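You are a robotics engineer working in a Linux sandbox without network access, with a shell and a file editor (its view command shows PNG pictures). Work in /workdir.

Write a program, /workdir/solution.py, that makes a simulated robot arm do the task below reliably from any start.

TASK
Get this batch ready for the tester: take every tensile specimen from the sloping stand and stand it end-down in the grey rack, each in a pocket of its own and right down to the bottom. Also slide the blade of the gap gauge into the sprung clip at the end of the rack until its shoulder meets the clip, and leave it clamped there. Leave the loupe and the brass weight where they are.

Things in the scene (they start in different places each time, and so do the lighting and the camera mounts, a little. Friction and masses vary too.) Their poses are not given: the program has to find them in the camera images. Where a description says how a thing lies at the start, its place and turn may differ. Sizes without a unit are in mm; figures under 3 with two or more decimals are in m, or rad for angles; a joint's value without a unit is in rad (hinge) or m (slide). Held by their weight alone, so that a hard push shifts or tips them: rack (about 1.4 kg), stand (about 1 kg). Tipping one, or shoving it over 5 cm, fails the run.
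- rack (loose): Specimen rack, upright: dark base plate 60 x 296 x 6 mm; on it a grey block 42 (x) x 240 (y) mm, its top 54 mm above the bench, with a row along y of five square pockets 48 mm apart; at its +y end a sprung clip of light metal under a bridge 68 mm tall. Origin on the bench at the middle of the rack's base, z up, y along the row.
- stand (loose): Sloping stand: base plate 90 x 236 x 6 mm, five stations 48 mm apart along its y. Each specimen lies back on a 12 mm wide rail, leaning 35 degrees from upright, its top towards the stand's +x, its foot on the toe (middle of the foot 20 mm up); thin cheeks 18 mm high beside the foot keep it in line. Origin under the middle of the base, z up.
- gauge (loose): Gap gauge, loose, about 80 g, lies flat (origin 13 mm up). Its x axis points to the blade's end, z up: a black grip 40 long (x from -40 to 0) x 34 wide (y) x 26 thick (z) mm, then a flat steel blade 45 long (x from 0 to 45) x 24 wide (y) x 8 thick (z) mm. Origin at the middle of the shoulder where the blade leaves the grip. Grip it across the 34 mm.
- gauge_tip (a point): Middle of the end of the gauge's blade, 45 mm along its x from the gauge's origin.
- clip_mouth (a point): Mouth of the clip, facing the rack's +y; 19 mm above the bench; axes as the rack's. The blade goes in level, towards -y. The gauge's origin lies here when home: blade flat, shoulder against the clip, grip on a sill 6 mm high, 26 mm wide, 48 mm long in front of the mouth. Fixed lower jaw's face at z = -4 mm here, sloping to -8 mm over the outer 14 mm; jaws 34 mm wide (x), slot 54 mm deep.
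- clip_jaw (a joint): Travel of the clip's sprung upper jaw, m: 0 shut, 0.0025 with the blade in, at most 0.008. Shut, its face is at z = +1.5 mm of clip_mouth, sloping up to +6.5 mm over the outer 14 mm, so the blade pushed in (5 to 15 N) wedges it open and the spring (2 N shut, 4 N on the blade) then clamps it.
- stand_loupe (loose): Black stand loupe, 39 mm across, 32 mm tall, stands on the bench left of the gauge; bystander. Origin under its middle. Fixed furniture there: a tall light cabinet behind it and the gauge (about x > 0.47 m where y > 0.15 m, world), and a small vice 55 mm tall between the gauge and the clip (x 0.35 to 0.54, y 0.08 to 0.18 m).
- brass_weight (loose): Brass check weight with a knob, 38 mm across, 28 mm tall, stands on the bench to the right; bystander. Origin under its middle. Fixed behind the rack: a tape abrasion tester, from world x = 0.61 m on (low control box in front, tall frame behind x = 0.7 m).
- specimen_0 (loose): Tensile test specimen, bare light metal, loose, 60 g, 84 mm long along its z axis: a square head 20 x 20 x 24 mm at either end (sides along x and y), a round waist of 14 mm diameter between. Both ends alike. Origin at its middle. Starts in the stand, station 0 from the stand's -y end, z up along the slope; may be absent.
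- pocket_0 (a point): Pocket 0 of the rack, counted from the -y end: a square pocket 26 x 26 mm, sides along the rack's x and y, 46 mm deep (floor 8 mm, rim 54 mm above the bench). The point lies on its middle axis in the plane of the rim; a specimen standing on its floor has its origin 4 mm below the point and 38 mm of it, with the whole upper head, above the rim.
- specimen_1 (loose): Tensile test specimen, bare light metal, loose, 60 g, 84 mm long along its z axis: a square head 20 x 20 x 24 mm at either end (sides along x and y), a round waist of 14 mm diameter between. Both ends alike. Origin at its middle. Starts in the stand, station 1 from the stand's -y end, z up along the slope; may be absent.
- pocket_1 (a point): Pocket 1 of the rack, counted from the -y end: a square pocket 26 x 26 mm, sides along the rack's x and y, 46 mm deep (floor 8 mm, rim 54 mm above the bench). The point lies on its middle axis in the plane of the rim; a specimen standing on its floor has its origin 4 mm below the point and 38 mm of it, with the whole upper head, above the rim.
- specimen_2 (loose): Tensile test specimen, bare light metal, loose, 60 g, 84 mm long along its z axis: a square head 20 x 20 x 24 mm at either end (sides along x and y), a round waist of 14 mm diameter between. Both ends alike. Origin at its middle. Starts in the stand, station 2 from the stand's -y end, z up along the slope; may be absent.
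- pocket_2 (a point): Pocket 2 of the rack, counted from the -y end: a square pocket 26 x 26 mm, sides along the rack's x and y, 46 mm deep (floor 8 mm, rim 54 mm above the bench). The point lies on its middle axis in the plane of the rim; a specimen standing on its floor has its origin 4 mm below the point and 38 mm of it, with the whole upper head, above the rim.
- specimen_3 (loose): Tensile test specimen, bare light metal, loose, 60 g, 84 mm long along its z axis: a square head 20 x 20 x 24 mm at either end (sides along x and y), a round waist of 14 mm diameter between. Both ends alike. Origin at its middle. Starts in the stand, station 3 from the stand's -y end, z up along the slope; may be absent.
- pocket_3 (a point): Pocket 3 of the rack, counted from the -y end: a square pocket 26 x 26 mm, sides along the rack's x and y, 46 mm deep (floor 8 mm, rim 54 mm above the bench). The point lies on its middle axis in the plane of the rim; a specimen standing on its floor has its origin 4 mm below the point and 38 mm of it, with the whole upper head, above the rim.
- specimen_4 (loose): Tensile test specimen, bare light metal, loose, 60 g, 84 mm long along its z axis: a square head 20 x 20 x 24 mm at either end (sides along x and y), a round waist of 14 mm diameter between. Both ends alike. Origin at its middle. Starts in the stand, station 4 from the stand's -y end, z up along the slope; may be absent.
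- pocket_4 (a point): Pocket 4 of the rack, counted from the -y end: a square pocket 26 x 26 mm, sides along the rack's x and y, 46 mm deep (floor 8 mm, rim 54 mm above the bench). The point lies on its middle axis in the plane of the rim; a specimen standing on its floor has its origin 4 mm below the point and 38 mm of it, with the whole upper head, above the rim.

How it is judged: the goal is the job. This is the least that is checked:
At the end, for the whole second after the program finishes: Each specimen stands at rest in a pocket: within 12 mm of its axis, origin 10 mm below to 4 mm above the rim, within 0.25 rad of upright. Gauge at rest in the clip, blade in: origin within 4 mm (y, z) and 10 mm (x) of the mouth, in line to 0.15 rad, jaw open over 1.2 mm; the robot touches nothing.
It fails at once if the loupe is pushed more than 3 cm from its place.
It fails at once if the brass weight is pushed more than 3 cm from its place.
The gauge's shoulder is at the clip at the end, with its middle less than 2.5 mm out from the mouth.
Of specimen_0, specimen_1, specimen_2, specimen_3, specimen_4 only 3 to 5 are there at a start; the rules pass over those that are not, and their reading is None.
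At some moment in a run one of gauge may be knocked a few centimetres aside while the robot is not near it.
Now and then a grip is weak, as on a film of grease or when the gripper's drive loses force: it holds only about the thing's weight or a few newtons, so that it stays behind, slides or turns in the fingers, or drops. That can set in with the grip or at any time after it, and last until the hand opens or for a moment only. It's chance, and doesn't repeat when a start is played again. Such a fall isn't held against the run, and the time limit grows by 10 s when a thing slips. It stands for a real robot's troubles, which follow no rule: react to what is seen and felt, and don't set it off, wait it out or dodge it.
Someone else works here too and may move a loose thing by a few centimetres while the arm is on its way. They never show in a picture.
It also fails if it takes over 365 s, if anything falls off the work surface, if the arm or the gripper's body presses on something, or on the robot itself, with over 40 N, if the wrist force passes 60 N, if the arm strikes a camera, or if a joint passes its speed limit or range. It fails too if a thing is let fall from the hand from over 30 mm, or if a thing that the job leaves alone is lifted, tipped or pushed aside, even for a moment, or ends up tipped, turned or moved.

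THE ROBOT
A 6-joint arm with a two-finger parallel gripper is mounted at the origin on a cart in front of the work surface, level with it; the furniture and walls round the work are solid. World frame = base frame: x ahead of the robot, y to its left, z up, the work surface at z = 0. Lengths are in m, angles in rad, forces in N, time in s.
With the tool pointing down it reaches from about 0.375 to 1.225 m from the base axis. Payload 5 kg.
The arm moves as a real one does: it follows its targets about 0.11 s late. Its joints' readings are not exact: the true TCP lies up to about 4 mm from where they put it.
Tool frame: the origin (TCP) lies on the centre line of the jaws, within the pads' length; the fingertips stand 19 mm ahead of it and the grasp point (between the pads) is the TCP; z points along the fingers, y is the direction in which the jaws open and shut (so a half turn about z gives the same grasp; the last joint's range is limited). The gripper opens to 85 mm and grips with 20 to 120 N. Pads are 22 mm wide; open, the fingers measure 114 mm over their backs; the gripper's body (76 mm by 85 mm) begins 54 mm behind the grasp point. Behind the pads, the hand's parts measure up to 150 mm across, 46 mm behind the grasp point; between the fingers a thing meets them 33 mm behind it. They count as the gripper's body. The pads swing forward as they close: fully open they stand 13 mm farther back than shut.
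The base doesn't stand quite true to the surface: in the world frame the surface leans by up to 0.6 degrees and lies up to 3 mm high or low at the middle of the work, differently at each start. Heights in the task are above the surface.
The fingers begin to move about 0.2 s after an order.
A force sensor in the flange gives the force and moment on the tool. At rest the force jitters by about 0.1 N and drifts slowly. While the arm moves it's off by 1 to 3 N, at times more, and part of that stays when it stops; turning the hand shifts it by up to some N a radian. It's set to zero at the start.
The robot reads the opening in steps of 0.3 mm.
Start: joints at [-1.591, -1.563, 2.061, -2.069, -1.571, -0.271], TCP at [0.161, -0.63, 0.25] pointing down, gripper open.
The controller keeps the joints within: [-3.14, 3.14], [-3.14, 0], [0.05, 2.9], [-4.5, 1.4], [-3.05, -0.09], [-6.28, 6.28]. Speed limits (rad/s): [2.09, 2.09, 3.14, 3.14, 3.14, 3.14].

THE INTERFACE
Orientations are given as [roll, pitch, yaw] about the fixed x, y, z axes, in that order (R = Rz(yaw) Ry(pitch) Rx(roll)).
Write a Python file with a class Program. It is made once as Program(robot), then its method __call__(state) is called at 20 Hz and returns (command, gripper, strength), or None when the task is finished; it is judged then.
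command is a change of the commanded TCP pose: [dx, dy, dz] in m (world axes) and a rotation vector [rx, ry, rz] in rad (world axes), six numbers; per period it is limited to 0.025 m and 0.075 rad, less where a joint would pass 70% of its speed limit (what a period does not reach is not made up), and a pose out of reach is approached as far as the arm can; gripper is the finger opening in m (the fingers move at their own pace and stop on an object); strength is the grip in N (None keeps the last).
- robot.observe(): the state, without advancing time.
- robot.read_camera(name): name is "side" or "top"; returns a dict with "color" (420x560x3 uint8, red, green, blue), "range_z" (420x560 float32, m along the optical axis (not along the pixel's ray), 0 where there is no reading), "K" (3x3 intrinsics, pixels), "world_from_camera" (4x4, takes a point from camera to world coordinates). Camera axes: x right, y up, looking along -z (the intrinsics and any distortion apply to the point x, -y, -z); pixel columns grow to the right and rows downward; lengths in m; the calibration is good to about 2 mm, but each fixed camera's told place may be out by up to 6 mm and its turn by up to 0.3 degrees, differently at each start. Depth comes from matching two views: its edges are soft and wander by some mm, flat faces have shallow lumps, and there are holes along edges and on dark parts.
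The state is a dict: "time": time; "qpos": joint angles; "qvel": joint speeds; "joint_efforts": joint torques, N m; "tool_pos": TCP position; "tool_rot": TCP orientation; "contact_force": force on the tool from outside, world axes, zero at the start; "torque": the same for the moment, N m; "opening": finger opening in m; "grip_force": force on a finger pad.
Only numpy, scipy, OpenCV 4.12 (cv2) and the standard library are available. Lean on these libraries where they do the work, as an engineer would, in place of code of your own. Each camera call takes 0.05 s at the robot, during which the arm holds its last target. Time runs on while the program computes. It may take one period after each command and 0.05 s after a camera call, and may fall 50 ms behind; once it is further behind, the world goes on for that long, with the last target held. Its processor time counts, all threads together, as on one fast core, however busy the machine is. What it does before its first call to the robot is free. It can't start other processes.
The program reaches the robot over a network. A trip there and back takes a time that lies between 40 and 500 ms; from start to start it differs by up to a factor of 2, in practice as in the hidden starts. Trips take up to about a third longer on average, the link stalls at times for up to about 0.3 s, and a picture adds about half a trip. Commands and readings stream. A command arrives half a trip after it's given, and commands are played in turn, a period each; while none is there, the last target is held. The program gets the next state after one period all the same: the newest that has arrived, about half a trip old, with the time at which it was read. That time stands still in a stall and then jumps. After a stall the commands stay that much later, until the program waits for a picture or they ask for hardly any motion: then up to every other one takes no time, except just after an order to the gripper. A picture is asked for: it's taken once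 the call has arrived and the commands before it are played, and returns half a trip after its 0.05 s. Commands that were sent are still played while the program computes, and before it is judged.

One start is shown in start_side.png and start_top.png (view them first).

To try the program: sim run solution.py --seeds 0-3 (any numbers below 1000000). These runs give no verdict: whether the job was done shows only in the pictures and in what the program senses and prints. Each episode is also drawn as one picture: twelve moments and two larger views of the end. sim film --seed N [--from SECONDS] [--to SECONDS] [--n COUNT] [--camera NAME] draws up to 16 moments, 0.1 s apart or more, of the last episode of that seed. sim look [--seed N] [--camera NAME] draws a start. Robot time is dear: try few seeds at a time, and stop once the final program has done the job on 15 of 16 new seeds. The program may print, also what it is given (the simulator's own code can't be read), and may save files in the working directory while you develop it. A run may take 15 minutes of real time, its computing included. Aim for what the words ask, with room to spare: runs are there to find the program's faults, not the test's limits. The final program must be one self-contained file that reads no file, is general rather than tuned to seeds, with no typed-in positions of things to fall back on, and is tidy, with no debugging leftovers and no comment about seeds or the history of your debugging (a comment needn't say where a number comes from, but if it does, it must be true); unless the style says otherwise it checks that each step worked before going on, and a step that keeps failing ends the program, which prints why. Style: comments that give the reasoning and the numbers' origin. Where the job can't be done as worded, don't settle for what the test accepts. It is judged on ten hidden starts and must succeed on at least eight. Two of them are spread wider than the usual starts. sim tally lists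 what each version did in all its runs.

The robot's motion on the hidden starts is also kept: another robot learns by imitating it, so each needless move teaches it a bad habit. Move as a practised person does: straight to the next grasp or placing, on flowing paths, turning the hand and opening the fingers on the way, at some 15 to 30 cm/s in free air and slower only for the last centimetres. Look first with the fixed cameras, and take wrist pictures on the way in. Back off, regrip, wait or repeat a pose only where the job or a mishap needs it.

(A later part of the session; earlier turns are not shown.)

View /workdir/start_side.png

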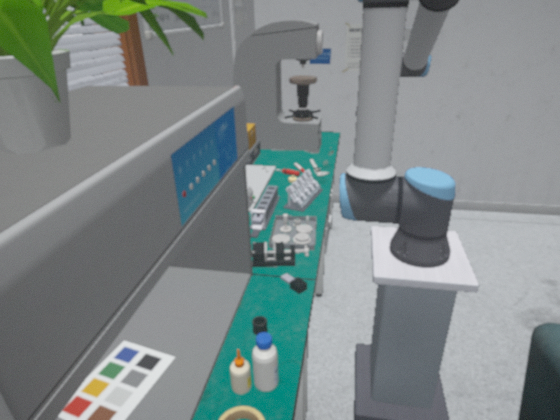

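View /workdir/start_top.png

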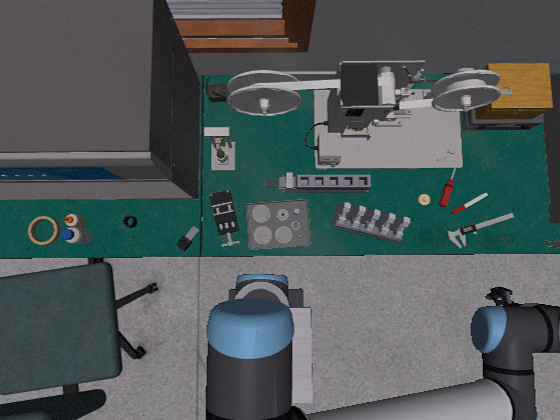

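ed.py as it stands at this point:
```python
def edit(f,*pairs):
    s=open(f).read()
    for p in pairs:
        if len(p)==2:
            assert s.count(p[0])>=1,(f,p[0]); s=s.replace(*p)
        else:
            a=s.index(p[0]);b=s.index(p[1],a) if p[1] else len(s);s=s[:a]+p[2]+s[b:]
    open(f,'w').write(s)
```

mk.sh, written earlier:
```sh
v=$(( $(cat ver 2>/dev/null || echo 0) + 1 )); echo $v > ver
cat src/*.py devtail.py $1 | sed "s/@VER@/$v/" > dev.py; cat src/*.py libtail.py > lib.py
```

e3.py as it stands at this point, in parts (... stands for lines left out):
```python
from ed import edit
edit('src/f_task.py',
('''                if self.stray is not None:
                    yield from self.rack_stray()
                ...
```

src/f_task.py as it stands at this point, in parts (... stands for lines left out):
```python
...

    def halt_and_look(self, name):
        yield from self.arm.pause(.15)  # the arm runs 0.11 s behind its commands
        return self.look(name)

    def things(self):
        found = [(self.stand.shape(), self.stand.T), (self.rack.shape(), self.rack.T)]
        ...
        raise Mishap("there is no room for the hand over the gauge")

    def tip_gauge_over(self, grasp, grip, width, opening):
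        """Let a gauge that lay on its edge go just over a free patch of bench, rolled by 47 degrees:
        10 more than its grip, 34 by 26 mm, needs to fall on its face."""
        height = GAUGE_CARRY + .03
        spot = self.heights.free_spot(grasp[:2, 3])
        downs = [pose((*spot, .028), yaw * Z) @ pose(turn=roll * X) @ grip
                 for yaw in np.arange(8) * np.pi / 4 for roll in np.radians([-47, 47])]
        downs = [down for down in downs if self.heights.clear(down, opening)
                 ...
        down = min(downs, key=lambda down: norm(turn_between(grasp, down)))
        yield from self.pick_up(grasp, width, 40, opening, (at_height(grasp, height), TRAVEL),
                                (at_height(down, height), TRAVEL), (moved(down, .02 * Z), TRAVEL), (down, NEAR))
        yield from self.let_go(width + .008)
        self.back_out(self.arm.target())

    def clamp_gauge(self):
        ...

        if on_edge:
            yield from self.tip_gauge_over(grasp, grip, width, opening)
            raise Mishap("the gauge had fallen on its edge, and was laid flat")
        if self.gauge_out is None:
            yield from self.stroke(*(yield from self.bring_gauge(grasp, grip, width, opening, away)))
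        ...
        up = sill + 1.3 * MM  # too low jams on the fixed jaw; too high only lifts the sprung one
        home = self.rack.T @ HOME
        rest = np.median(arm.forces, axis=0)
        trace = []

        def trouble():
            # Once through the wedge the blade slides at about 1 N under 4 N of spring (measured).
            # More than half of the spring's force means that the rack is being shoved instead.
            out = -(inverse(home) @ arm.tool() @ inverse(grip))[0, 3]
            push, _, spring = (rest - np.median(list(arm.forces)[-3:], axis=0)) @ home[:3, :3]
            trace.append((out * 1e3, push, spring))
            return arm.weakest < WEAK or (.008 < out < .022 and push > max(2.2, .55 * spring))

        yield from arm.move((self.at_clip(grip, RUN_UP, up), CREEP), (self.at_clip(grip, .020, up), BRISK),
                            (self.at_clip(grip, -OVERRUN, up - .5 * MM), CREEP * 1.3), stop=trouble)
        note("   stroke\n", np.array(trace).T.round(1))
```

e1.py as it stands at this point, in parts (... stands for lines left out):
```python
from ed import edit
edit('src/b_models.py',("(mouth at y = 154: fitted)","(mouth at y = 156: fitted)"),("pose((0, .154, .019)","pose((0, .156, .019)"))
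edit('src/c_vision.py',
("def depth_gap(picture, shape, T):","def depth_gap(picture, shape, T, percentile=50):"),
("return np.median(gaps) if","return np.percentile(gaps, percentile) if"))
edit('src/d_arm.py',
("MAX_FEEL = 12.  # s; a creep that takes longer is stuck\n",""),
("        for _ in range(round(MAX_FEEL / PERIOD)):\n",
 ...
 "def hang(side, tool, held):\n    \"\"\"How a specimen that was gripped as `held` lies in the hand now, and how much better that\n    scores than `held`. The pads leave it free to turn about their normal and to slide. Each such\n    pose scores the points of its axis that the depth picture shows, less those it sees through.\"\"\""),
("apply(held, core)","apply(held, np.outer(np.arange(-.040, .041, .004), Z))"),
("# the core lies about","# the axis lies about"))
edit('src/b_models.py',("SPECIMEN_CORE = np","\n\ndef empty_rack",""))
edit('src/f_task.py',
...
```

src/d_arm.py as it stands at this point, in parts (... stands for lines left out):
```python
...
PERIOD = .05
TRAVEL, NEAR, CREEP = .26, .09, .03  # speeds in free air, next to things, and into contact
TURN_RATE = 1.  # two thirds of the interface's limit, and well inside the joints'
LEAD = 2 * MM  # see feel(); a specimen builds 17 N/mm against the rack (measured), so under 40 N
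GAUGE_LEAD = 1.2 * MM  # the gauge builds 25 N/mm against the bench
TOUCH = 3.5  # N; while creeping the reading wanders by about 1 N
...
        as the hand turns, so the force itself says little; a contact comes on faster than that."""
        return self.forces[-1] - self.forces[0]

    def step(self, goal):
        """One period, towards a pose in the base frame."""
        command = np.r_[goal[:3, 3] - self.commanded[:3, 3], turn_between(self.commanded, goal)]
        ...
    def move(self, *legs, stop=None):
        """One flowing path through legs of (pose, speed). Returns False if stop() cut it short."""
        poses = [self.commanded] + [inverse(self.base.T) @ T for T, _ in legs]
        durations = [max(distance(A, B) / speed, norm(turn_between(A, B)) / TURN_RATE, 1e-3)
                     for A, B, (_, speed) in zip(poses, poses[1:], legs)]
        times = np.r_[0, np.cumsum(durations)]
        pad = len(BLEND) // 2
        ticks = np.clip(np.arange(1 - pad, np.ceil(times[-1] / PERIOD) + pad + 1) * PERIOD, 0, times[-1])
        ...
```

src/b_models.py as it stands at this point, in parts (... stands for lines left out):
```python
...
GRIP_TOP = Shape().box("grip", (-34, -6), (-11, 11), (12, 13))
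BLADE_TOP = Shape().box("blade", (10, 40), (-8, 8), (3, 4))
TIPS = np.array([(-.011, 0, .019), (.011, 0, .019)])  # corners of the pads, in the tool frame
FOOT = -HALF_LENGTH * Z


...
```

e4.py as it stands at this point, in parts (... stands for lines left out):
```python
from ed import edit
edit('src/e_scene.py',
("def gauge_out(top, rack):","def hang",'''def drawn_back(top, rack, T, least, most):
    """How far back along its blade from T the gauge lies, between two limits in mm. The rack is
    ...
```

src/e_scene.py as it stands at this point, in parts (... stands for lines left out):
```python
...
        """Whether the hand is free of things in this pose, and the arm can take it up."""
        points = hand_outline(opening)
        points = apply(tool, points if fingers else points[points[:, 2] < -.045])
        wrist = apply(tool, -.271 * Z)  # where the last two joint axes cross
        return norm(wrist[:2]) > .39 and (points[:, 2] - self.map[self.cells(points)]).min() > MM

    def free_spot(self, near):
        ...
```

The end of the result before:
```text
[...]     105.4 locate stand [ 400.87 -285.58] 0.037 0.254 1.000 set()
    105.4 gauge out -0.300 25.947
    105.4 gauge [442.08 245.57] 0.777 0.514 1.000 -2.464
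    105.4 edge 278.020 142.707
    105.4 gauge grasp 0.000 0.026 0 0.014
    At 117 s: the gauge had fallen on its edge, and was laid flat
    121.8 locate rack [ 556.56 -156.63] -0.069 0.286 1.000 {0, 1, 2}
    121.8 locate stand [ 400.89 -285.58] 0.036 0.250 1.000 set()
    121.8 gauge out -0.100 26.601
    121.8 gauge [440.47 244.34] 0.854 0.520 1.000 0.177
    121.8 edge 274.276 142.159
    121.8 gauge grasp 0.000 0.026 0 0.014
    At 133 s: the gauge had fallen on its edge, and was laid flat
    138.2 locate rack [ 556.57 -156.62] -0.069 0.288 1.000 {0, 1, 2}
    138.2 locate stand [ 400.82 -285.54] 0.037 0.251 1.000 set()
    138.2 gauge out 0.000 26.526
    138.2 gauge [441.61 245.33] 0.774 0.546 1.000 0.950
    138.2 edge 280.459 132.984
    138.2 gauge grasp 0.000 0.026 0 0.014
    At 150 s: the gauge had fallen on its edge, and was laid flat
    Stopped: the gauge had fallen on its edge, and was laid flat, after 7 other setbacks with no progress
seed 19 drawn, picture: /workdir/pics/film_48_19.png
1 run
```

```bash
cd /workdir; export OMP_NUM_THREADS=1; cat > e10.py <<'E'
from ed import edit
edit('src/f_task.py',
('''        """Let a gauge that lay on its edge go just over a free patch of bench, rolled by 47 degrees:
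        10 more than its grip, 34 by 26 mm, needs to fall on its face."""''',
'''        """Set a gauge that lay on its edge down on a free patch of bench, rolled by 52 degrees: 15
        more than its grip, 34 by 26 mm, needs to fall on its face. Its corner must be on the bench
        before it is let go, or it pivots on the lower fingertip and rights itself."""'''),
("pose((*spot, .028), yaw","pose((*spot, .026), yaw"),("[-47, 47]","[-52, 52]"),
("        yield from self.let_go(width + .008)\n","        yield from self.arm.feel(-Z, -down[2, 3], -down[2, 3] + .012, GAUGE_LEAD)\n        yield from self.let_go(width + .007)\n"),
("and was laid flat","and was tipped over"))
E
python3 e10.py; sh mk.sh drop.py; sim run dev.py --seeds 19 2>&1 | cut -c1-200
```

```text
seed 19: ran (74.32 s, 2.35 s of it while the program computed)
  peaks (forces smoothed over 0.04 s; joint_speed as a share of its limit): {'wrist_N': 18.48, 'joint_speed': 0.62}; upsets: ['gauge knocked at 8.2 s']
  printed:
    /workdir/logs/r9228_15.pkl
    0.3 locate stand [ 400.82 -286.68] 0.037 0.256 1.000 {0, 2, 4}
    0.3 locate rack [ 556.72 -156.9 ] -0.068 0.226 1.000 set()
    0.3 gauge [390.36 314.08] 0.269 0.196 1.000 0.865
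    26.8 gauge [433.34 348.01] 0.381 0.210 1.000 -1.642
    27.0 gauge grasp 0.000 0.034 0 0.014
    At 34 s: the gauge slipped out of the fingers
    37.8 locate rack [ 556.55 -156.73] -0.069 0.283 1.000 {0, 1, 2}
    37.8 locate stand [ 400.79 -286.64] 0.037 0.232 1.000 set()
    37.8 gauge out -0.300 27.440
    37.8 gauge [408.56 192.79] 1.102 0.633 1.000 -2.523
    37.8 edge 260.197 110.157
    37.8 gauge grasp 0.000 0.026 0 0.014
    At 51 s: the gauge had fallen on its edge, and was tipped over
    56.5 locate rack [ 556.53 -156.72] -0.069 0.281 1.000 {0, 1, 2}
    56.5 locate stand [ 400.78 -286.65] 0.037 0.231 1.000 set()
    56.5 gauge out -0.200 27.263
    56.5 gauge [430.53 254.46] 0.758 0.226 1.000 2.199
    56.5 edge 270.377 510.456
    56.5 gauge grasp 0.000 0.034 0 0.014
    66.6 sag -0.998 5.300
    68.7 touch True 0.519 39.668
    72.6 locate rack [ 556.5  -158.85] -0.070 0.344 1.000 {0, 1, 2}
    72.6 locate stand [ 400.78 -286.62] 0.037 0.230 1.000 set()
    72.6 gauge out 0.300 0.879
    Done: 3 specimens in the rack, the gauge in the clip.
seed 19 drawn, picture: /workdir/pics/film_49_19.png
1 run
```

```bash
cd /workdir; export OMP_NUM_THREADS=1; cat > e11.py <<'E'
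from ed import edit
edit('src/d_arm.py',
("LEAD = 2 * MM","WRIST_SPEED = .4  # at 0.39 m from the base, half its speed limit; the controller cuts in at 70%\nLEAD = 2 * MM"),
("        durations = [max(distance(A, B) / speed, norm(turn_between(A, B)) / TURN_RATE, 1e-3)\n",
 "        durations = [max(distance(A, B) / speed, norm(turn_between(A, B)) / TURN_RATE,\n                         norm(apply(A, WRIST) - apply(B, WRIST)) / WRIST_SPEED, 1e-3)\n"),
("    def step(self",'''    def catch_up(self):
        """Commands are changes, and the controller does not make up for one that it has cut short.
        So if the arm has come to rest elsewhere than it was told, carry on from there."""
        off = distance(self.reading(), self.commanded) + .1 * norm(turn_between(self.reading(), self.commanded))
        if off > 2 * MM and norm(self.state["qvel"]) < .02:
            note("CATCH UP", off * 1e3)
            self.commanded = self.reading()

    def step(self'''))
edit('src/b_models.py',("FOOT = -HALF","WRIST = -.271 * Z  # where the last two joint axes cross, in the tool frame\nFOOT = -HALF"))
edit('src/e_scene.py',("        wrist = apply(tool, -.271 * Z)  # where the last two joint axes cross\n        return norm(wrist[:2]) > .39 and","        return norm(apply(tool, WRIST)[:2]) > .39 and"))
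edit('src/f_task.py',("        return self.look(name)\n","        picture = self.look(name)\n        self.arm.catch_up()\n        return picture\n"),
("        trace = []\n",""),("            trace.append((out * 1e3, push, spring))\n",""),('        note("   stroke\\n", np.array(trace).T.round(1))\n',""))
E
python3 e11.py; cat > fin.sh <<'E'
cat src/*.py | grep -v '^ *note(' > solution.py
python3 -m py_compile solution.py
E
sh fin.sh; sh mk.sh; python3 -m pyflakes solution.py; wc solution.py; awk 'length>120{print NR": "length}' solution.py; sed -n '/--- task/,$p' solution.py | head -c 29000
```

```bash
cd /workdir; sed -n '/--- task/,$p' solution.py | tail -c +29001; awk 'length>120{print NR": "$0}' solution.py
```

```text
 1511 10499 81114 solution.py
416: 121
609: 122
679: 131
717: 139
961: 124
1019: 123
1278: 127
1357: 125
1358: 122
1376: 127
# ---------------------------------------------------------------------------------------- task

SPECIMEN_WIDTH, GAUGE_WIDTH = .020, .034
SPECIMEN_GRIP = .032 * Z  # the pads cover the upper head; the tips stay 9 mm over the rim
# Ways to hold the gauge, as (TCP from its origin, width): by the grip, or else by the blade. Lying
# flat, the tips stay 5 mm over the bench and 6 mm from the clip. On its edge it is held so high
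# that no finger comes under it when it is tipped over.
FLAT_HOLDS = ((-.017, 0, .010), GAUGE_WIDTH), ((.026, 0, .011), .024)
EDGE_HOLDS = ((-.020, 0, .021), .026), ((.020, 0, .014), .008)
SPECIMEN_OPENING = .034  # 7 mm clear of the head, and about as much of the neighbours
GAUGE_OPENING = .048
CARRY = .185  # TCP height at which a hanging specimen clears the others, 95 mm tall, by 15 mm
GAUGE_CARRY = .105  # the gauge clears the vice, 55 mm tall, by 27 mm
CORNER = np.array([.41, .11])  # a way through here keeps the wrist off the cabinet's corner
# Where the arm leaves the top camera a clear view: of everything, of all to the right of the
# vice, and of all to the left of it.
LOOKOUT_RIGHT, LOOKOUT_LEFT, LOOKOUT_GAUGE = np.array([(.36, -.58, .20), (.39, .12, .17), (.43, -.03, .14)])
GAUGE_SIDE = pose((.47, .15, 0))  # middle of the stretch of bench that the gauge travels over
RUN_UP = .057  # from the gauge's shoulder to the mouth at the start of the stroke; the sill is 48 mm
BRISK = .2  # see stroke()
OVERRUN = .002  # past the clip's mouth, so that the shoulder meets it: the blade's y is good to 1 mm
HOME_TOLERANCE = .0016  # nearly three standard deviations of gauge_out()
# Sideways shifts to try when a specimen meets the rim, in steps of its play in the pocket.
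RIM_SEARCH = np.array([(0, 0), (0, 1), (0, -1), (1, 0), (-1, 0), (1, 1), (-1, -1), (1, -1), (-1, 1),
                       (0, 2), (0, -2), (2, 0), (-2, 0)]) * .003
MAX_SETBACKS = 7


class Program:
    def __init__(self, robot):
        self.robot = robot
        self.rack = Holder("rack", empty_rack(), POCKETS, [])
        self.stand = Holder("stand", empty_stand(), STATIONS, range(5))
        self.gauge_finder = Finder(Shape().add(GAUGE, FLAT), np.arange(-np.pi, np.pi, .17))
        self.gauge = self.gauge_out = None  # its pose, and its distance from home if it is in the clip
        self.total = self.stray = None  # number of specimens, and the pose of a fallen one
        self.arm = self.side_camera = self.bench = self.overview = self.heights = None
        self.level = np.eye(4)
        self.sighted = set()  # cameras that have seen the hand
        self.rim_shift = np.zeros(2)  # what a search at the rim has shown the pockets to be off by
        self.setbacks = Counter()  # by the number of specimens racked at the time
        self.way_out = []  # legs that clear the hand; the next move begins with them
        self.job = self.work()

    def __call__(self, state):
        if self.arm is None:
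            self.arm = Arm(state)
        self.arm.take(state)
        try:
            return next(self.job, None)
        except GiveUp as reason:
            print("Stopped:", reason)
            return None

    def work(self):
        self.first_look()
        while True:
            try:
                # A fallen specimen comes first, as it may be in the way, unless others crowd it.
                if self.stray_is_free():
                    yield from self.rack_stray()
                elif self.stand.full:
                    yield from self.rack_from_stand(min(self.stand.full))
                    if self.stray_is_free():  # it may have shifted meanwhile
                        yield from self.survey()
                elif self.gauge_out is None or self.gauge_out > HOME_TOLERANCE:
                    yield from self.clamp_gauge()
                elif len(self.rack.full) < self.total:
                    raise Mishap("a specimen is missing or out of the fingers' reach")
                else:
                    print(f"Done: {self.total} specimens in the rack, the gauge in the clip.")
                    return
            except Mishap as reason:
                self.setback(reason)
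                yield from self.survey(reason.lookout)

    def setback(self, reason):
        print(f"At {self.arm.state['time']:.0f} s: {reason}")
        self.setbacks[len(self.rack.full)] += 1
        if self.setbacks[len(self.rack.full)] > MAX_SETBACKS:
            raise GiveUp(f"{reason}, after {MAX_SETBACKS} other setbacks with no progress")

    # ---- looking

    def look(self, name):
        data = self.robot.read_camera(name)
        self.arm.take(self.robot.observe())
        return Picture(name, data, self.level if name == "top" else self.side_camera.T)

    def halt_and_look(self, name):
        yield from self.arm.pause(.15)  # the arm runs 0.11 s behind its commands
        picture = self.look(name)
        self.arm.catch_up()
        return picture

    def things(self):
        found = [(self.stand.shape(), self.stand.T), (self.rack.shape(), self.rack.T)]
        return found if self.gauge is None else found + [(GAUGE, self.gauge)]

    def first_look(self):
        """Set up the frames and find everything, while the arm is still out of the way."""
        top, side_data = self.look("top"), self.robot.read_camera("side")
        self.level, side_level = top.levelling(), Picture("side", side_data).levelling()
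        top.T = self.level @ top.T
        side = Picture("side", side_data, side_level)
        # The spreads follow the task's error bounds; levelling has fixed the cameras' height and tilt.
        # Both cameras see the bench's lean against the base, each with its own error.
        lean = (turn_between(np.eye(4), self.level) + turn_between(np.eye(4), side_level)) / 2
        self.arm.base = Alignment(pose(MIDDLE, lean) @ pose(-MIDDLE), (.006, .006, .003), (.002, .002, .003))
        self.side_camera = Alignment(side_level, (.006, .006, .002), (.002, .002, .004))
        layers = top.bench_map()
        for holder in self.stand, self.rack:
            if not holder.locate(top, layers):
                raise GiveUp(f"cannot find the {holder.name}")
        self.total = len(self.stand.full)
        self.find_gauge(top, layers)
        for shape, T in self.things():
            freedoms = side.across(T)
            match = refine(side, shape, T, freedoms)
            if match.misfit < GOOD_FIT["side"]:
                side.T = self.side_camera.update(T[:3, 3], freedoms, (T - match.T)[:3, 3]) @ side.T
        self.bench, self.overview, self.heights = Bench(top, self.things()), top, Heights(top, GAUGE, self.gauge)

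    def find_gauge(self, top, layers):
        """Look for the gauge lying flat on the bench, near where it was if that is known."""
        around, reach = (GAUGE_SIDE, .38) if self.gauge is None else (self.gauge, .12)
        guesses, self.gauge = self.gauge_finder.find(layers, around, reach), None
        for T in guesses[:4]:
            match = refine(top, GAUGE, T @ FLAT, ON_BENCH)
            gap = depth_gap(top, GAUGE, match.T)
            if match.misfit < GOOD_FIT["top"] and match.visible > .7 and abs(gap) < .008 and looks_like_gauge(top, match.T):
                self.gauge = match.T
                return

    def find_fallen_gauge(self, top, layers):
        """Look for the gauge lying anyhow: flat, propped on something, or on its edge."""
        self.find_gauge(top, layers)
        if self.gauge is None:
            along_z = pose(turn=-np.pi / 2 * Y)
            T = self.bench.find_stray(top, self.things(), Shape().add(GAUGE, along_z))
            if T is not None:  # depth hardly tells its ends apart
                ends = T @ along_z, T @ along_z @ pose(.005 * X) @ FLIP
                self.gauge = next((end for end in ends if looks_like_gauge(top, end)), None)
        if self.gauge is not None:
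            on_edge = refine(top, GAUGE, moved(self.gauge @ ROLL, .004 * Z), ON_BENCH)
            if on_edge.gain > Match(top, GAUGE, self.gauge).gain:
                self.gauge = on_edge.T

    def follow_gauge(self, top):
        """Find the gauge anew if it has been knocked aside."""
        if self.gauge is not None and self.gauge_out is None and not in_place(top, GAUGE, self.gauge):
            self.find_gauge(top, top.bench_map())
            self.heights = Heights(top, GAUGE, self.gauge)

    def survey(self, lookout=None, holding=0):
        """Draw the arm aside and take stock of everything from above."""
        here = self.arm.target()
        upright = pose(LOOKOUT_RIGHT if lookout is None else lookout, yaw_of(here) * Z) @ DOWN
        if not self.way_out:
            self.way_out = [(at_height(here, max(here[2, 3], CARRY)), TRAVEL)]
        yield from self.go((upright, TRAVEL))
        for _ in range(3):
            top = yield from self.halt_and_look("top")
            layers = top.bench_map()
            lost = [holder.name for holder in (self.rack, self.stand) if not holder.locate(top, layers)]
            if not lost:
                break
        else:
            raise GiveUp(f"cannot find the {lost[0]} any more")
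        self.gauge, self.gauge_out = None, gauge_out(top, self.rack)
        if self.gauge_out is None:
            self.find_fallen_gauge(top, layers)
        else:
            self.gauge = self.rack.T @ HOME @ pose(-self.gauge_out * X)
        self.stray = None
        if len(self.rack.full) + len(self.stand.full) + holding < self.total:
            self.stray = self.bench.find_stray(top, self.things(), SPECIMEN)
        self.overview, self.heights = top, Heights(top, GAUGE, self.gauge)

    def sight_hand(self, picture):
        """Correct the base's pose by where a camera sees the hand."""
        T = self.arm.tool()
        freedoms = picture.across(T)
        first = picture.name not in self.sighted
        hand = hand_shape(round(max(self.arm.state["opening"], 0), 3))
        match = refine(picture, hand, T, freedoms, (2, 1, 0) if first else (1, 0))
        # From above the wrist hides all but the fingers, which are a third of the model.
        enough = .15 if picture.name == "top" else .55
        if match.visible > enough and match.misfit < GOOD_FIT["side"] and distance(match.T, T) < (.025 if first else .006):
            self.arm.base.update(T[:3, 3], freedoms, (match.T - T)[:3, 3])
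            self.sighted.add(picture.name)

    def leeway(self):
        """Each setback since the last progress widens the side camera's limits for a thing that
        has not been moved, so that a false alarm cannot come back for ever."""
        return 1 + .35 * self.setbacks[len(self.rack.full)]

    def still_there(self, side, holder, top=None):
        """Check that the rack or the stand has not been moved, and find it anew if it has.
        False if the arm hides too much of it for that."""
        if in_place(side, holder.shape(), holder.T, self.leeway()):
            return True
        top = top or self.look("top")
        found = holder.locate(top, top.bench_map(), count=False)
        return found and in_place(side, holder.shape(), holder.T, 1.7 * self.leeway())

    # ---- moving and gripping

    def go(self, *legs, stop=None, opening=None):
        """Travel: out of where the hand is, round the cabinet if need be, and through the legs.
        The fingers take up a wider opening as soon as they are above the racked specimens."""
        path, self.way_out = list(self.way_out), []
        for goal, speed in legs:
            last = path[-1][0] if path else self.arm.target()
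            if min(last[1, 3], goal[1, 3]) < CORNER[1] < max(last[1, 3], goal[1, 3]) - .04:
                share = (CORNER[1] - last[1, 3]) / (goal[1, 3] - last[1, 3])
                via = moved(last, share * (goal - last)[:3, 3], share * turn_between(last, goal))
                via[0, 3], via[2, 3] = min(via[0, 3], CORNER[0]), max(via[2, 3], GAUGE_CARRY)
                path.append((via, speed))
            path.append((goal, speed))

        def each_period():
            if opening and self.arm.target()[2, 3] > .12:
                self.arm.opening = opening
            return stop and stop()

        return (yield from self.arm.move(*path, stop=each_period))

    def nearer_turn(self, grasp):
        """Of a grasp and its half turn, the one that turns the hand less, without winding it up."""
        def cost(T):
            turn = turn_between(self.arm.target(), T)
            return norm(turn) + 3 * (abs(self.arm.state["qpos"][5] - turn[2]) > 2.8)
        return min(grasp, grasp @ FLIP, key=cost)

    def reach_in(self, grasp, *before):
        """The last centimetres to a grasp, given up if the hand runs into something."""
        arm = self.arm
        if not (yield from arm.move(*before, (grasp, NEAR), stop=lambda: norm(arm.jolt()) > 12)):
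            self.back_out(grasp)
            raise Mishap("the hand ran into something")

    def feel_in(self, grasp, free):
        """Down to a grasp by feel, from `free` short of it. Returns the pose reached."""
        arm = self.arm
        end = grasp[:3, 3] @ grasp[:3, 2]
        yield from self.go((grasp @ pose(-free * Z), NEAR))
        touched = yield from arm.feel(grasp[:3, 2], end - free, end - GAUGE_LEAD, GAUGE_LEAD)
        if touched and distance(arm.target(), grasp) > .008:  # any less, and the pads still have enough to hold
            self.back_out(grasp)
            raise Mishap("the fingers could not get round the thing")
        return arm.target()

    def back_out(self, grasp):
        clear = grasp @ pose(-.06 * Z)
        self.way_out = [(clear, NEAR), (at_height(clear, CARRY), TRAVEL)]

    def grip(self, width, strength, opening):
        arm = self.arm
        arm.opening, arm.strength = 0, strength
        yield from arm.wait(lambda: arm.state["grip_force"] > WEAK or arm.state["opening"] < width - .008)
        arm.weakest = np.inf
        if abs(arm.state["opening"] - width) > .004:
            yield from self.let_go(opening)
            raise Mishap("the fingers did not close on the thing")

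    def let_go(self, opening):
        arm = self.arm
        arm.opening, before = opening, arm.state["opening"]
        yield from arm.wait(lambda: arm.state["opening"] > min(before + .003, opening - MM))

    def lost(self, width):
        return self.arm.state["opening"] < width - .004

    def pick_up(self, grasp, width, strength, opening, *legs):
        """Grip, and carry through the legs. A grip that turns weak while the thing has hardly left
        its place is renewed on the spot. False if the thing is lost on the way."""
        arm = self.arm

        def renew():
            return arm.weakest < WEAK and distance(arm.target(), grasp) < .025

        for _ in range(4):
            yield from self.grip(width, strength, opening)
            if (yield from self.go(*legs, stop=lambda: renew() or self.lost(width))):
                return True
            if not renew():
                return False
            print(f"At {arm.state['time']:.0f} s: weak grip, gripping again")
            yield from self.let_go(opening)
            yield from self.reach_in(grasp)
        raise Mishap("the grip stays weak")

    # ---- specimens

    def station_grip(self, station):
        """The tool's pose in a specimen's frame: in line with it, unless that brings the wrist
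        near the tester's tall frame; 10 degrees nearer upright then gain it over 4 cm."""
        T = self.stand.place(station)
        grasp = T @ pose(SPECIMEN_GRIP) @ DOWN
        if not all(self.heights.clear(grasp @ pose(-d * Z), SPECIMEN_OPENING, fingers=False) for d in (0, .02, .06)):
            grasp = T @ pose(SPECIMEN_GRIP, -np.radians(10) * Y) @ DOWN
        return inverse(T) @ self.nearer_turn(grasp)

    def showing_pose(self, station):
        """A pose on the way to a station in which the top camera sees the fingers. The arm hides
        them unless the hand leans by the stand's full angle and nearly straight outwards."""
        T = self.nearer_turn(self.stand.place(station) @ pose(SPECIMEN_GRIP + .055 * Z) @ DOWN)
        turn = np.arctan2(T[1, 3], T[0, 3]) + .35 - yaw_of(self.stand.T)
        # A second try is made higher up, where the fingers show against other things.
        rise = 0 if "top" in self.sighted else .015 * sum(self.setbacks.values())
        if not all(self.heights.clear(T @ pose(d * Z), SPECIMEN_OPENING, fingers=False) for d in (0, .02, .04)):
            rise += .06
        return moved(T, rise * Z, min(turn, 0) * Z)

    def rack_from_stand(self, station):
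        arm = self.arm
        arm.opening = SPECIMEN_OPENING
        from_above = "top" not in self.sighted
        for _ in range(3):
            grip = self.station_grip(station)

            def drawn_out(length):
                return self.stand.place(station) @ pose(length * Z) @ grip

            yield from self.go((self.showing_pose(station) if from_above else drawn_out(.05), TRAVEL))
            top = None
            if from_above:
                top = yield from self.halt_and_look("top")
                self.sight_hand(top)
            side = self.look("side") if from_above else (yield from self.halt_and_look("side"))
            self.sight_hand(side)
            if len(self.sighted) < 2:
                raise Mishap("the cameras cannot make out the hand")
            if not all(self.still_there(side, holder, top) for holder in (self.stand, self.rack)):
                raise Mishap("the rack or the stand has been moved")
            if top:
                self.stand.count(top, self.stand.T, [station])
            if station not in self.stand.full:
                raise Mishap("the specimen has left its station")

            # Straight out along the rail until the foot is above the neighbours, then across.
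            grasp = drawn_out(0)
            yield from self.reach_in(grasp, (drawn_out(.037), NEAR))
            pocket = min(set(range(5)) - self.rack.full)
            over = at_height(self.rack.place(pocket) @ grip, CARRY)
            self.stand.full.discard(station)
            if (yield from self.pick_up(grasp, SPECIMEN_WIDTH, 20, SPECIMEN_OPENING, (drawn_out(.025), NEAR),
                                        (drawn_out(.125), TRAVEL), (over, TRAVEL))):
                yield from self.stand_in_pocket(pocket, inverse(grip))
                return
            # Lost while still over its rail, it has most likely slid back: look before drawing away.
            arm.opening, from_above = SPECIMEN_OPENING, True
            if abs((inverse(grasp) @ arm.tool())[1, 3]) > .005:
                break
            print(f"At {arm.state['time']:.0f} s: the specimen stayed behind")
        raise Mishap("a specimen slipped out of the fingers")

    def seats(self, pocket, held):
        """Tool poses, free of things, that stand the held specimen in a pocket, least turn first.
        The jaws stay along the row: if the hand has to lean, it then leans across it."""
        seats = [self.rack.place(pocket) @ turn @ inverse(held) for turn in (np.eye(4), FLIP)]
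        seats = [T for T in seats if T[2, 2] < -.97 or all(
            self.heights.clear(at_height(T, z), SPECIMEN_WIDTH, fingers=False) for z in (T[2, 3], CARRY))]
        return sorted(seats, key=lambda T: norm(turn_between(self.arm.target(), T)))

    def stand_in_pocket(self, pocket, held, sure=True):
        """From above the pocket, with `held` the specimen's pose in the tool frame."""
        arm = self.arm
        shifts = deque(RIM_SEARCH)
        for _ in range(8):
            side = yield from self.halt_and_look("side")
            if self.lost(SPECIMEN_WIDTH):
                arm.opening = SPECIMEN_OPENING
                raise Mishap("a specimen slipped out of the fingers")
            if arm.tool()[2, 2] < -.97:
                self.sight_hand(side)
            if not self.still_there(side, self.rack):
                self.setback("the rack has been moved")
                yield from self.survey(holding=1)
                pocket = min(set(range(5)) - self.rack.full)
                yield from self.go((at_height(self.rack.place(pocket) @ inverse(held), CARRY), TRAVEL))
                continue
            # The depth's edges wander: sound grips seem off by up to 11 mm (measured, where the
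            # evidence counts), so less is believed only after a weak grip or a miss.
            sure = sure and arm.weakest > WEAK
            seen, evidence = hang(side, arm.tool(), held)
            slip = norm(apply(seen, FOOT) - apply(held, FOOT))
            if slip > (.013 if sure else .005) and evidence > (4 if sure else 1.5):
                print(f"At {arm.state['time']:.0f} s: the specimen's foot is {slip / MM:.0f} mm off in the hand")
                held, sure, shifts = seen, False, deque(RIM_SEARCH)
            seats = self.seats(pocket, held)
            if not seats:
                break
            if norm(turn_between(arm.target(), seats[0])) > .15:  # it may swing as the hand turns: look again
                yield from self.go((at_height(seats[0], CARRY), NEAR))
                continue

            for _ in range(min(5, len(shifts))):
                # The side camera is blind to y, so that is tried first, but a slip is across the row.
                shift = self.rim_shift + (shifts.popleft() if sure else shifts.popleft()[::-1])
                seat = moved(seats[0], self.rack.T[:3, :2] @ shift)
                if (yield from self.lower_into_pocket(seat, sure)):
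                    self.rim_shift = shift if sure else self.rim_shift
                    self.rack.full.add(pocket)
                    if not self.stand.full:  # the gauge is next; there is time to look while the fingers open
                        arm.opening = SPECIMEN_OPENING
                        yield from arm.pause(PERIOD)
                        self.follow_gauge(self.look("top"))
                    yield from self.let_go(SPECIMEN_OPENING)
                    clear = arm.target() @ pose(-.045 * Z)
                    self.way_out = [(clear, TRAVEL)] if sure else [(clear, NEAR), (at_height(clear, CARRY), TRAVEL)]
                    return
                print(f"At {arm.state['time']:.0f} s: the specimen did not go in")
                if arm.weakest < WEAK:
                    break
                yield from arm.move((moved(arm.target(), .005 * Z), NEAR))
                side = yield from self.halt_and_look("side")
                if not in_place(side, self.rack.shape(), self.rack.T, self.leeway()):
                    shifts = deque(RIM_SEARCH)
                    break
            else:
                sure = False
            yield from arm.move((at_height(arm.target(), CARRY), TRAVEL / 2))
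            if not shifts:
                break
        yield from self.lay_down(held)
        raise Mishap("a specimen could not be stood in its pocket from this grip, and was laid down")

    def lower_into_pocket(self, seat, sure):
        """Down past the rim by feel, then to the floor. False if the rim is in the way."""
        arm = self.arm
        doubt = 1.5 * MM if sure else 6 * MM  # in the foot's height; 1.3 mm measured for sound grips
        rim = seat[2, 3] + RIM - FLOOR
        was_weak = arm.weakest < WEAK

        def trouble():
            return arm.jolt()[2] > 8 or (arm.weakest < WEAK and not was_weak)

        legs = [(at_height(seat, min(arm.target()[2, 3], rim + height)), TRAVEL / 2) for height in (.035, doubt + .004)]
        if not (yield from arm.move(*legs, (at_height(seat, rim + doubt - LEAD), CREEP), stop=trouble)):
            return False
        if (yield from arm.feel(-Z, -rim - doubt, -rim + doubt + .3 * MM)):
            return False
        # The fingertips must stay above the rim even if the specimen has slid up between them.
        low = seat[2, 3] + max(0, RIM + .003 - apply(seat, TIPS)[:, 2].min())
        if sure and arm.weakest > WEAK:  # it is let go just short of the hard floor
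            if (yield from arm.move((at_height(seat, low + .007), NEAR), (at_height(seat, low + doubt), CREEP), stop=trouble)):
                return True
            if arm.jolt()[2] > 8:
                yield from arm.move((moved(arm.tool(), MM * Z), NEAR))
                return True
        # One that has slipped may hang lower than it seems, so the floor is felt for.
        start = min(low + (.025 if sure else .012), arm.target()[2, 3])
        free = yield from arm.move((at_height(seat, start), CREEP), stop=lambda: arm.jolt()[2] > 8)
        if free and not self.lost(SPECIMEN_WIDTH):
            yield from arm.feel(-Z, -start, -low - LEAD)
        return True

    def stray_is_free(self):
        """Whether there is a fallen specimen, with none in the stand within its own length of it."""
        return self.stray is not None and all(
            distance(self.stray, self.stand.place(i)) > 2 * HALF_LENGTH for i in self.stand.full)

    def stray_grasps(self, T, leans):
        """Grasps of a fallen specimen's heads that are free of things, as (tool pose, pose of the
        specimen in the tool frame). The hand leans from the specimen's axis by one of `leans`."""
        heights = Heights(self.overview, SPECIMEN, T)
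        ends = [T, T @ pose(turn=np.pi * Y)]
        if abs(T[2, 2]) > .95:  # upright, so that either pair of sides will do
            ends += [end @ pose(turn=np.pi / 2 * Z) for end in ends]
        for opening, lean, end, sign in product((SPECIMEN_OPENING, .028), np.radians(leans), ends, (-1, 1)):
            grasp = end @ pose(.030 * Z, sign * lean * Y) @ DOWN
            if grasp[2, 2] < -.55:
                # Drawn back until the pads' corners are 3 mm above what the head lies on.
                tips = apply(grasp, TIPS)[:, 2].min()
                back = max(0, apply(end, .030 * Z)[2] - .007 - tips) * min(1, 1.5 * np.hypot(*end[:2, 2]))
                grasp = self.nearer_turn(moved(grasp, back * Z))
                if all(heights.clear(grasp @ pose(-d * Z), opening) for d in (0, .015, .03, .06)):
                    yield grasp, inverse(grasp) @ end, opening

    def way_is_clear(self, A, B):
        turn, shift = turn_between(A, B), (B - A)[:3, 3]
        return all(self.heights.clear(moved(A, share * shift, share * turn), SPECIMEN_WIDTH, fingers=False)
                   for share in np.linspace(0, 1, 8))

    def stray_plan(self, T):
        """A grasp and a pocket that go together; failing that, a grasp just to lay it elsewhere."""
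        for grasp, held, opening in self.stray_grasps(T, (0, 15, 30, 40, 50)):
            for pocket in sorted(set(range(5)) - self.rack.full):
                for seat in self.seats(pocket, held):
                    if self.way_is_clear(at_height(grasp, CARRY), at_height(seat, CARRY)):
                        return grasp, held, opening, pocket, seat
        for grasp, held, opening in self.stray_grasps(T, (90, 75, 105, 60, 45, 30, 0)):
            return grasp, held, opening, None, None
        return None

    def rack_stray(self):
        arm = self.arm
        plan, self.stray = self.stray_plan(self.stray), None
        if plan is None:
            print("The fallen specimen is out of the fingers' reach for now")
            return
        grasp, held, arm.opening, pocket, seat = plan
        hover = grasp @ pose(-.05 * Z)
        yield from self.go((at_height(hover, CARRY), TRAVEL), (hover, TRAVEL / 2))
        reached = yield from self.feel_in(grasp, .03)  # its pose is less sure than in the stand
        grasp, held = reached, inverse(reached) @ grasp @ held
        legs = [(moved(grasp, .03 * Z), NEAR), (at_height(grasp, CARRY), TRAVEL)]
        if seat is not None:
            legs.append((at_height(seat, CARRY), TRAVEL))
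        if not (yield from self.pick_up(grasp, SPECIMEN_WIDTH, 30, arm.opening, *legs)):
            arm.opening = SPECIMEN_OPENING
            raise Mishap("a specimen slipped out of the fingers")
        if seat is None:
            yield from self.lay_down(held)
            raise Mishap("the fallen specimen had to be moved to be gripped by its end")
        yield from self.stand_in_pocket(pocket, held, sure=False)
        if len(self.rack.full) + len(self.stand.full) < self.total:
            yield from self.survey()

    def lay_down(self, held):
        """Lay the held specimen on a free patch of bench, along y, to be gripped afresh."""
        arm = self.arm
        spot = self.heights.free_spot(arm.target()[:2, 3])
        # As level as a hand that leans by 50 degrees at most can hold it.
        lying = [pose((*spot, .010 + .04 * np.sin(rise)), yaw * Z) @ pose(turn=(np.pi / 2 - rise) * Y) @ turn @ inverse(held)
                 for rise in np.radians([0, 15, 30, 45]) for yaw in (-np.pi / 2, np.pi / 2) for turn in (np.eye(4), FLIP)]
        down = next(T for T in lying if T[2, 2] < -.64)
        yield from self.go((at_height(down, CARRY), TRAVEL), (moved(down, .025 * Z), TRAVEL / 2))
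        yield from arm.feel(-Z, -down[2, 3] - .025, -do
```

```text
wn[2, 3] - LEAD - MM)
        yield from self.let_go(SPECIMEN_OPENING)

    # ---- gauge

    def at_clip(self, grip, out, up=0.):
        return self.rack.T @ HOME @ pose((-out, 0, up)) @ grip

    def gauge_grasp(self, on_edge):
        """The tool's pose, the same in the gauge's frame, the width gripped, the opening, and how
        far short of the pose the fingers may meet something. From straight above if there is room;
        leaning if the wrist would come near the cabinet, narrower if beside the loupe, and by the
        blade, just to move it, if the grip lies against something."""
        T = max((self.gauge @ np.linalg.matrix_power(ROLL, n) for n in range(4)), key=lambda T: T[2, 2])
        holds = EDGE_HOLDS if on_edge else FLAT_HOLDS if self.gauge_out is None else FLAT_HOLDS[:1]
        for short, (point, width), lean, slack in product(np.arange(7) * .008, holds, (0, -.12, .12, -.24, .24), (.014, .007)):
            grasp = self.nearer_turn(T @ pose(point, lean * Y) @ DOWN)
            if all(self.heights.clear(grasp @ pose(-d * Z), width + slack, fingers)
                   for d, fingers in ((0, False), (short, True), (short + .015, True))):
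                return grasp, inverse(T) @ grasp, width, width + slack, short
        raise Mishap("there is no room for the hand over the gauge")

    def tip_gauge_over(self, grasp, grip, width, opening):
        """Set a gauge that lay on its edge down on a free patch of bench, rolled by 52 degrees: 15
        more than its grip, 34 by 26 mm, needs to fall on its face. Its corner must be on the bench
        before it is let go, or it pivots on the lower fingertip and rights itself."""
        height = GAUGE_CARRY + .03
        spot = self.heights.free_spot(grasp[:2, 3])
        downs = [pose((*spot, .026), yaw * Z) @ pose(turn=roll * X) @ grip
                 for yaw in np.arange(8) * np.pi / 4 for roll in np.radians([-52, 52])]
        downs = [down for down in downs if self.heights.clear(down, opening)
                 and self.way_is_clear(at_height(grasp, height), at_height(down, height))]
        if not downs:
            raise Mishap("there is no room to tip the gauge over")
        down = min(downs, key=lambda down: norm(turn_between(grasp, down)))
        yield from self.pick_up(grasp, width, 40, opening, (at_height(grasp, height), TRAVEL),
                                (at_height(down, height), TRAVEL), (moved(down, .02 * Z), TRAVEL), (down, NEAR))
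        yield from self.arm.feel(-Z, -down[2, 3], -down[2, 3] + .012, GAUGE_LEAD)
        yield from self.let_go(width + .007)
        self.back_out(self.arm.target())

    def clamp_gauge(self):
        arm = self.arm
        if self.gauge is None:
            raise Mishap("the gauge is nowhere to be seen")
        on_edge = abs(self.gauge[2, 1]) > .7
        grasp, grip, width, opening, short = self.gauge_grasp(on_edge)
        out = self.way_out[-1][0] if self.way_out else arm.target()
        self.way_out.append((at_height(out, max(out[2, 3], .135)), TRAVEL))  # over the racked specimens
        yield from self.go((at_height(grasp, max(GAUGE_CARRY, grasp[2, 3] + .06)), TRAVEL),
                           (grasp @ pose(-max(.05, short + .015) * Z), TRAVEL), opening=opening)
        away = distance(self.gauge, self.rack.T @ HOME)
        if away > .1:  # nearer the clip the cabinet is in the side camera's way, and the survey is fresh
            side = yield from self.halt_and_look("side")
            self.sight_hand(side)
            if self.gauge[2, 3] < .015 and not in_place(side, GAUGE, self.gauge, self.leeway()):
                self.setback("the gauge has been moved")
                self.way_out = [(at_height(arm.target(), GAUGE_CARRY), TRAVEL)]
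                yield from self.go((at_point(arm.target(), LOOKOUT_GAUGE), TRAVEL))
                top = yield from self.halt_and_look("top")
                self.find_gauge(top, top.bench_map())
                self.heights = Heights(top, GAUGE, self.gauge)
                return
        if short or (self.gauge[2, 3] > .015 and self.gauge_out is None):  # hemmed in, or not flat on the bench
            reached = yield from self.feel_in(grasp, short + .01)
            grasp, grip = reached, grip @ inverse(grasp) @ reached
        else:
            yield from self.reach_in(grasp, (grasp @ pose(-.045 * Z), TRAVEL / 2))

        if on_edge:
            yield from self.tip_gauge_over(grasp, grip, width, opening)
            raise Mishap("the gauge had fallen on its edge, and was tipped over")
        if self.gauge_out is None:
            yield from self.stroke(*(yield from self.bring_gauge(grasp, grip, width, opening, away)))
        else:  # past the wedge it slides easily
            yield from self.grip(GAUGE_WIDTH, 40, opening)
            yield from arm.move((self.at_clip(grip, -OVERRUN, .5 * MM), CREEP), stop=lambda: arm.weakest < WEAK)
        yield from self.let_go(GAUGE_OPENING)
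        self.way_out = [(moved(arm.target(), .07 * Z), TRAVEL)]
        yield from self.survey(LOOKOUT_LEFT)
        if self.gauge_out is None or self.gauge_out > HOME_TOLERANCE:
            self.setback("the gauge is not home in the clip")

    def bring_gauge(self, grasp, grip, width, opening, away):
        """Carry the gauge to the start of the stroke and touch it down on the bench there.
        Returns the grip as seen there, and how much higher than reckoned the bench was felt to be."""
        arm = self.arm
        on_bench = FLAT[2, 3] - HOME[2, 3]
        start = self.at_clip(grip, RUN_UP, on_bench)
        if away > .1:
            legs = [(moved(grasp, .025 * Z), NEAR), (at_height(grasp, max(GAUGE_CARRY, grasp[2, 3] + .04)), TRAVEL),
                    (at_height(start, GAUGE_CARRY - .015), TRAVEL)]
        else:  # the blade may be in the mouth, so it is drawn out before it is lifted far
            legs = [(moved(grasp, .002 * Z), CREEP), (at_height(start, grasp[2, 3] + .008), NEAR)]
        # Held by its blade, or taken from where it did not lie flat, it has to be gripped afresh.
        askew = width != GAUGE_WIDTH or away < RUN_UP - .007 or self.gauge[2, 3] > .015
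        if not (yield from self.pick_up(grasp, width, 40, opening, *legs)):
            arm.opening = GAUGE_OPENING
            raise Mishap("the gauge slipped out of the fingers")

        top = yield from self.halt_and_look("top")  # the side camera has the cabinet in its way
        if self.lost(width):
            arm.opening = GAUGE_OPENING
            raise Mishap("the gauge slipped out of the fingers")
        if not in_place(top, self.rack.shape(), self.rack.T):
            askew |= not self.rack.locate(top, top.bench_map(), count=False)
        # The blade shows beside the wrist, so its place is taken from the same picture as the
        # clip's. If the gauge has turned or slid in the fingers, the blade sags.
        T = arm.tool() @ inverse(grip)
        sag = depth_gap(top, BLADE_TOP, T)
        if abs(sag) < .007:
            back = drawn_back(top, self.rack, T, -10, 12)
            grip = pose(back * X) @ grip
        start = self.at_clip(grip, RUN_UP, on_bench)
        askew |= arm.weakest < WEAK or sag > .007  # sound grips show up to 4 mm either way
        doubt = .012 + 1.5 * np.fmax(sag, 0) if askew else .0035  # in the height of its lowest point
        if arm.weakest < WEAK and not sag > -.01:  # the blade is hidden, and may hang anyhow
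            doubt = np.inf

        # The blade must meet the clip's throat at the right height to about 1 mm, finer than the
        # cameras give over this distance (2.3 mm measured). The bench is the reference instead.
        free = min(start[2, 3] + doubt, arm.target()[2, 3])
        yield from arm.move((at_height(start, arm.target()[2, 3]), NEAR), (at_height(start, free + .005), TRAVEL / 2),
                            (at_height(start, free - GAUGE_LEAD), CREEP))
        touched = yield from arm.feel(-Z, -free, -start[2, 3] + .0035, GAUGE_LEAD)
        error = arm.target()[2, 3] - start[2, 3]
        if askew or arm.weakest < WEAK or not touched or error > .004:
            yield from self.let_go(GAUGE_OPENING)
            self.way_out = [(moved(arm.target(), .07 * Z), TRAVEL)]
            raise Mishap("the gauge may not sit true in the hand, and was put down", LOOKOUT_LEFT)
        return grip, error

    def stroke(self, grip, sill):
        """Lift the gauge to the sill and push the blade in. The rack slides at 2.5 to 4 N (measured),
        about what it takes to wedge the jaw open, so a slow push only shoves it along. Its inertia
        holds it for a brisk one: the wedge takes up to 10 mJ more than friction bears, and the
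        rack's 1.6 kg would need 18 mJ to keep up at 0.15 m/s, the stroke's peak."""
        arm = self.arm
        up = sill + 1.3 * MM  # too low jams on the fixed jaw; too high only lifts the sprung one
        home = self.rack.T @ HOME
        rest = np.median(arm.forces, axis=0)

        def trouble():
            # Once through the wedge the blade slides at about 1 N under 4 N of spring (measured).
            # More than half of the spring's force means that the rack is being shoved instead.
            out = -(inverse(home) @ arm.tool() @ inverse(grip))[0, 3]
            push, _, spring = (rest - np.median(list(arm.forces)[-3:], axis=0)) @ home[:3, :3]
            return arm.weakest < WEAK or (.008 < out < .022 and push > max(2.2, .55 * spring))

        yield from arm.move((self.at_clip(grip, RUN_UP, up), CREEP), (self.at_clip(grip, .020, up), BRISK),
                            (self.at_clip(grip, -OVERRUN, up - .5 * MM), CREEP * 1.3), stop=trouble)
416:         du, dv = ((np.gradient(self.paint, axis=k) - np.gradient(self.alpha, axis=k)[..., None] * self.behind)[self.used]
609:             ahead = reached - commanded if touched else np.clip(max(start, reached) + lead - commanded, 0, CREEP * PERIOD)
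679:     return match.visible < .25 or max(distance(match.T, T) / UNMOVED[picture.name], match.misfit / GOOD_FIT[picture.name]) < leeway
717:     points = np.einsum("tij,pj->tpi", turns.as_matrix(), apply(held, np.outer(np.arange(-.040, .041, .004), Z)))[:, None] + slides[:, None]
961:             if match.misfit < GOOD_FIT["top"] and match.visible > .7 and abs(gap) < .008 and looks_like_gauge(top, match.T):
1019:         if match.visible > enough and match.misfit < GOOD_FIT["side"] and distance(match.T, T) < (.025 if first else .006):
1278:             if (yield from arm.move((at_height(seat, low + .007), NEAR), (at_height(seat, low + doubt), CREEP), stop=trouble)):
1357:         lying = [pose((*spot, .010 + .04 * np.sin(rise)), yaw * Z) @ pose(turn=(np.pi / 2 - rise) * Y) @ turn @ inverse(held)
1358:                  for rise in np.radians([0, 15, 30, 45]) for yaw in (-np.pi / 2, np.pi / 2) for turn in (np.eye(4), FLIP)]
1376:         for short, (point, width), lean, slack in product(np.arange(7) * .008, holds, (0, -.12, .12, -.24, .24), (.014, .007)):
```

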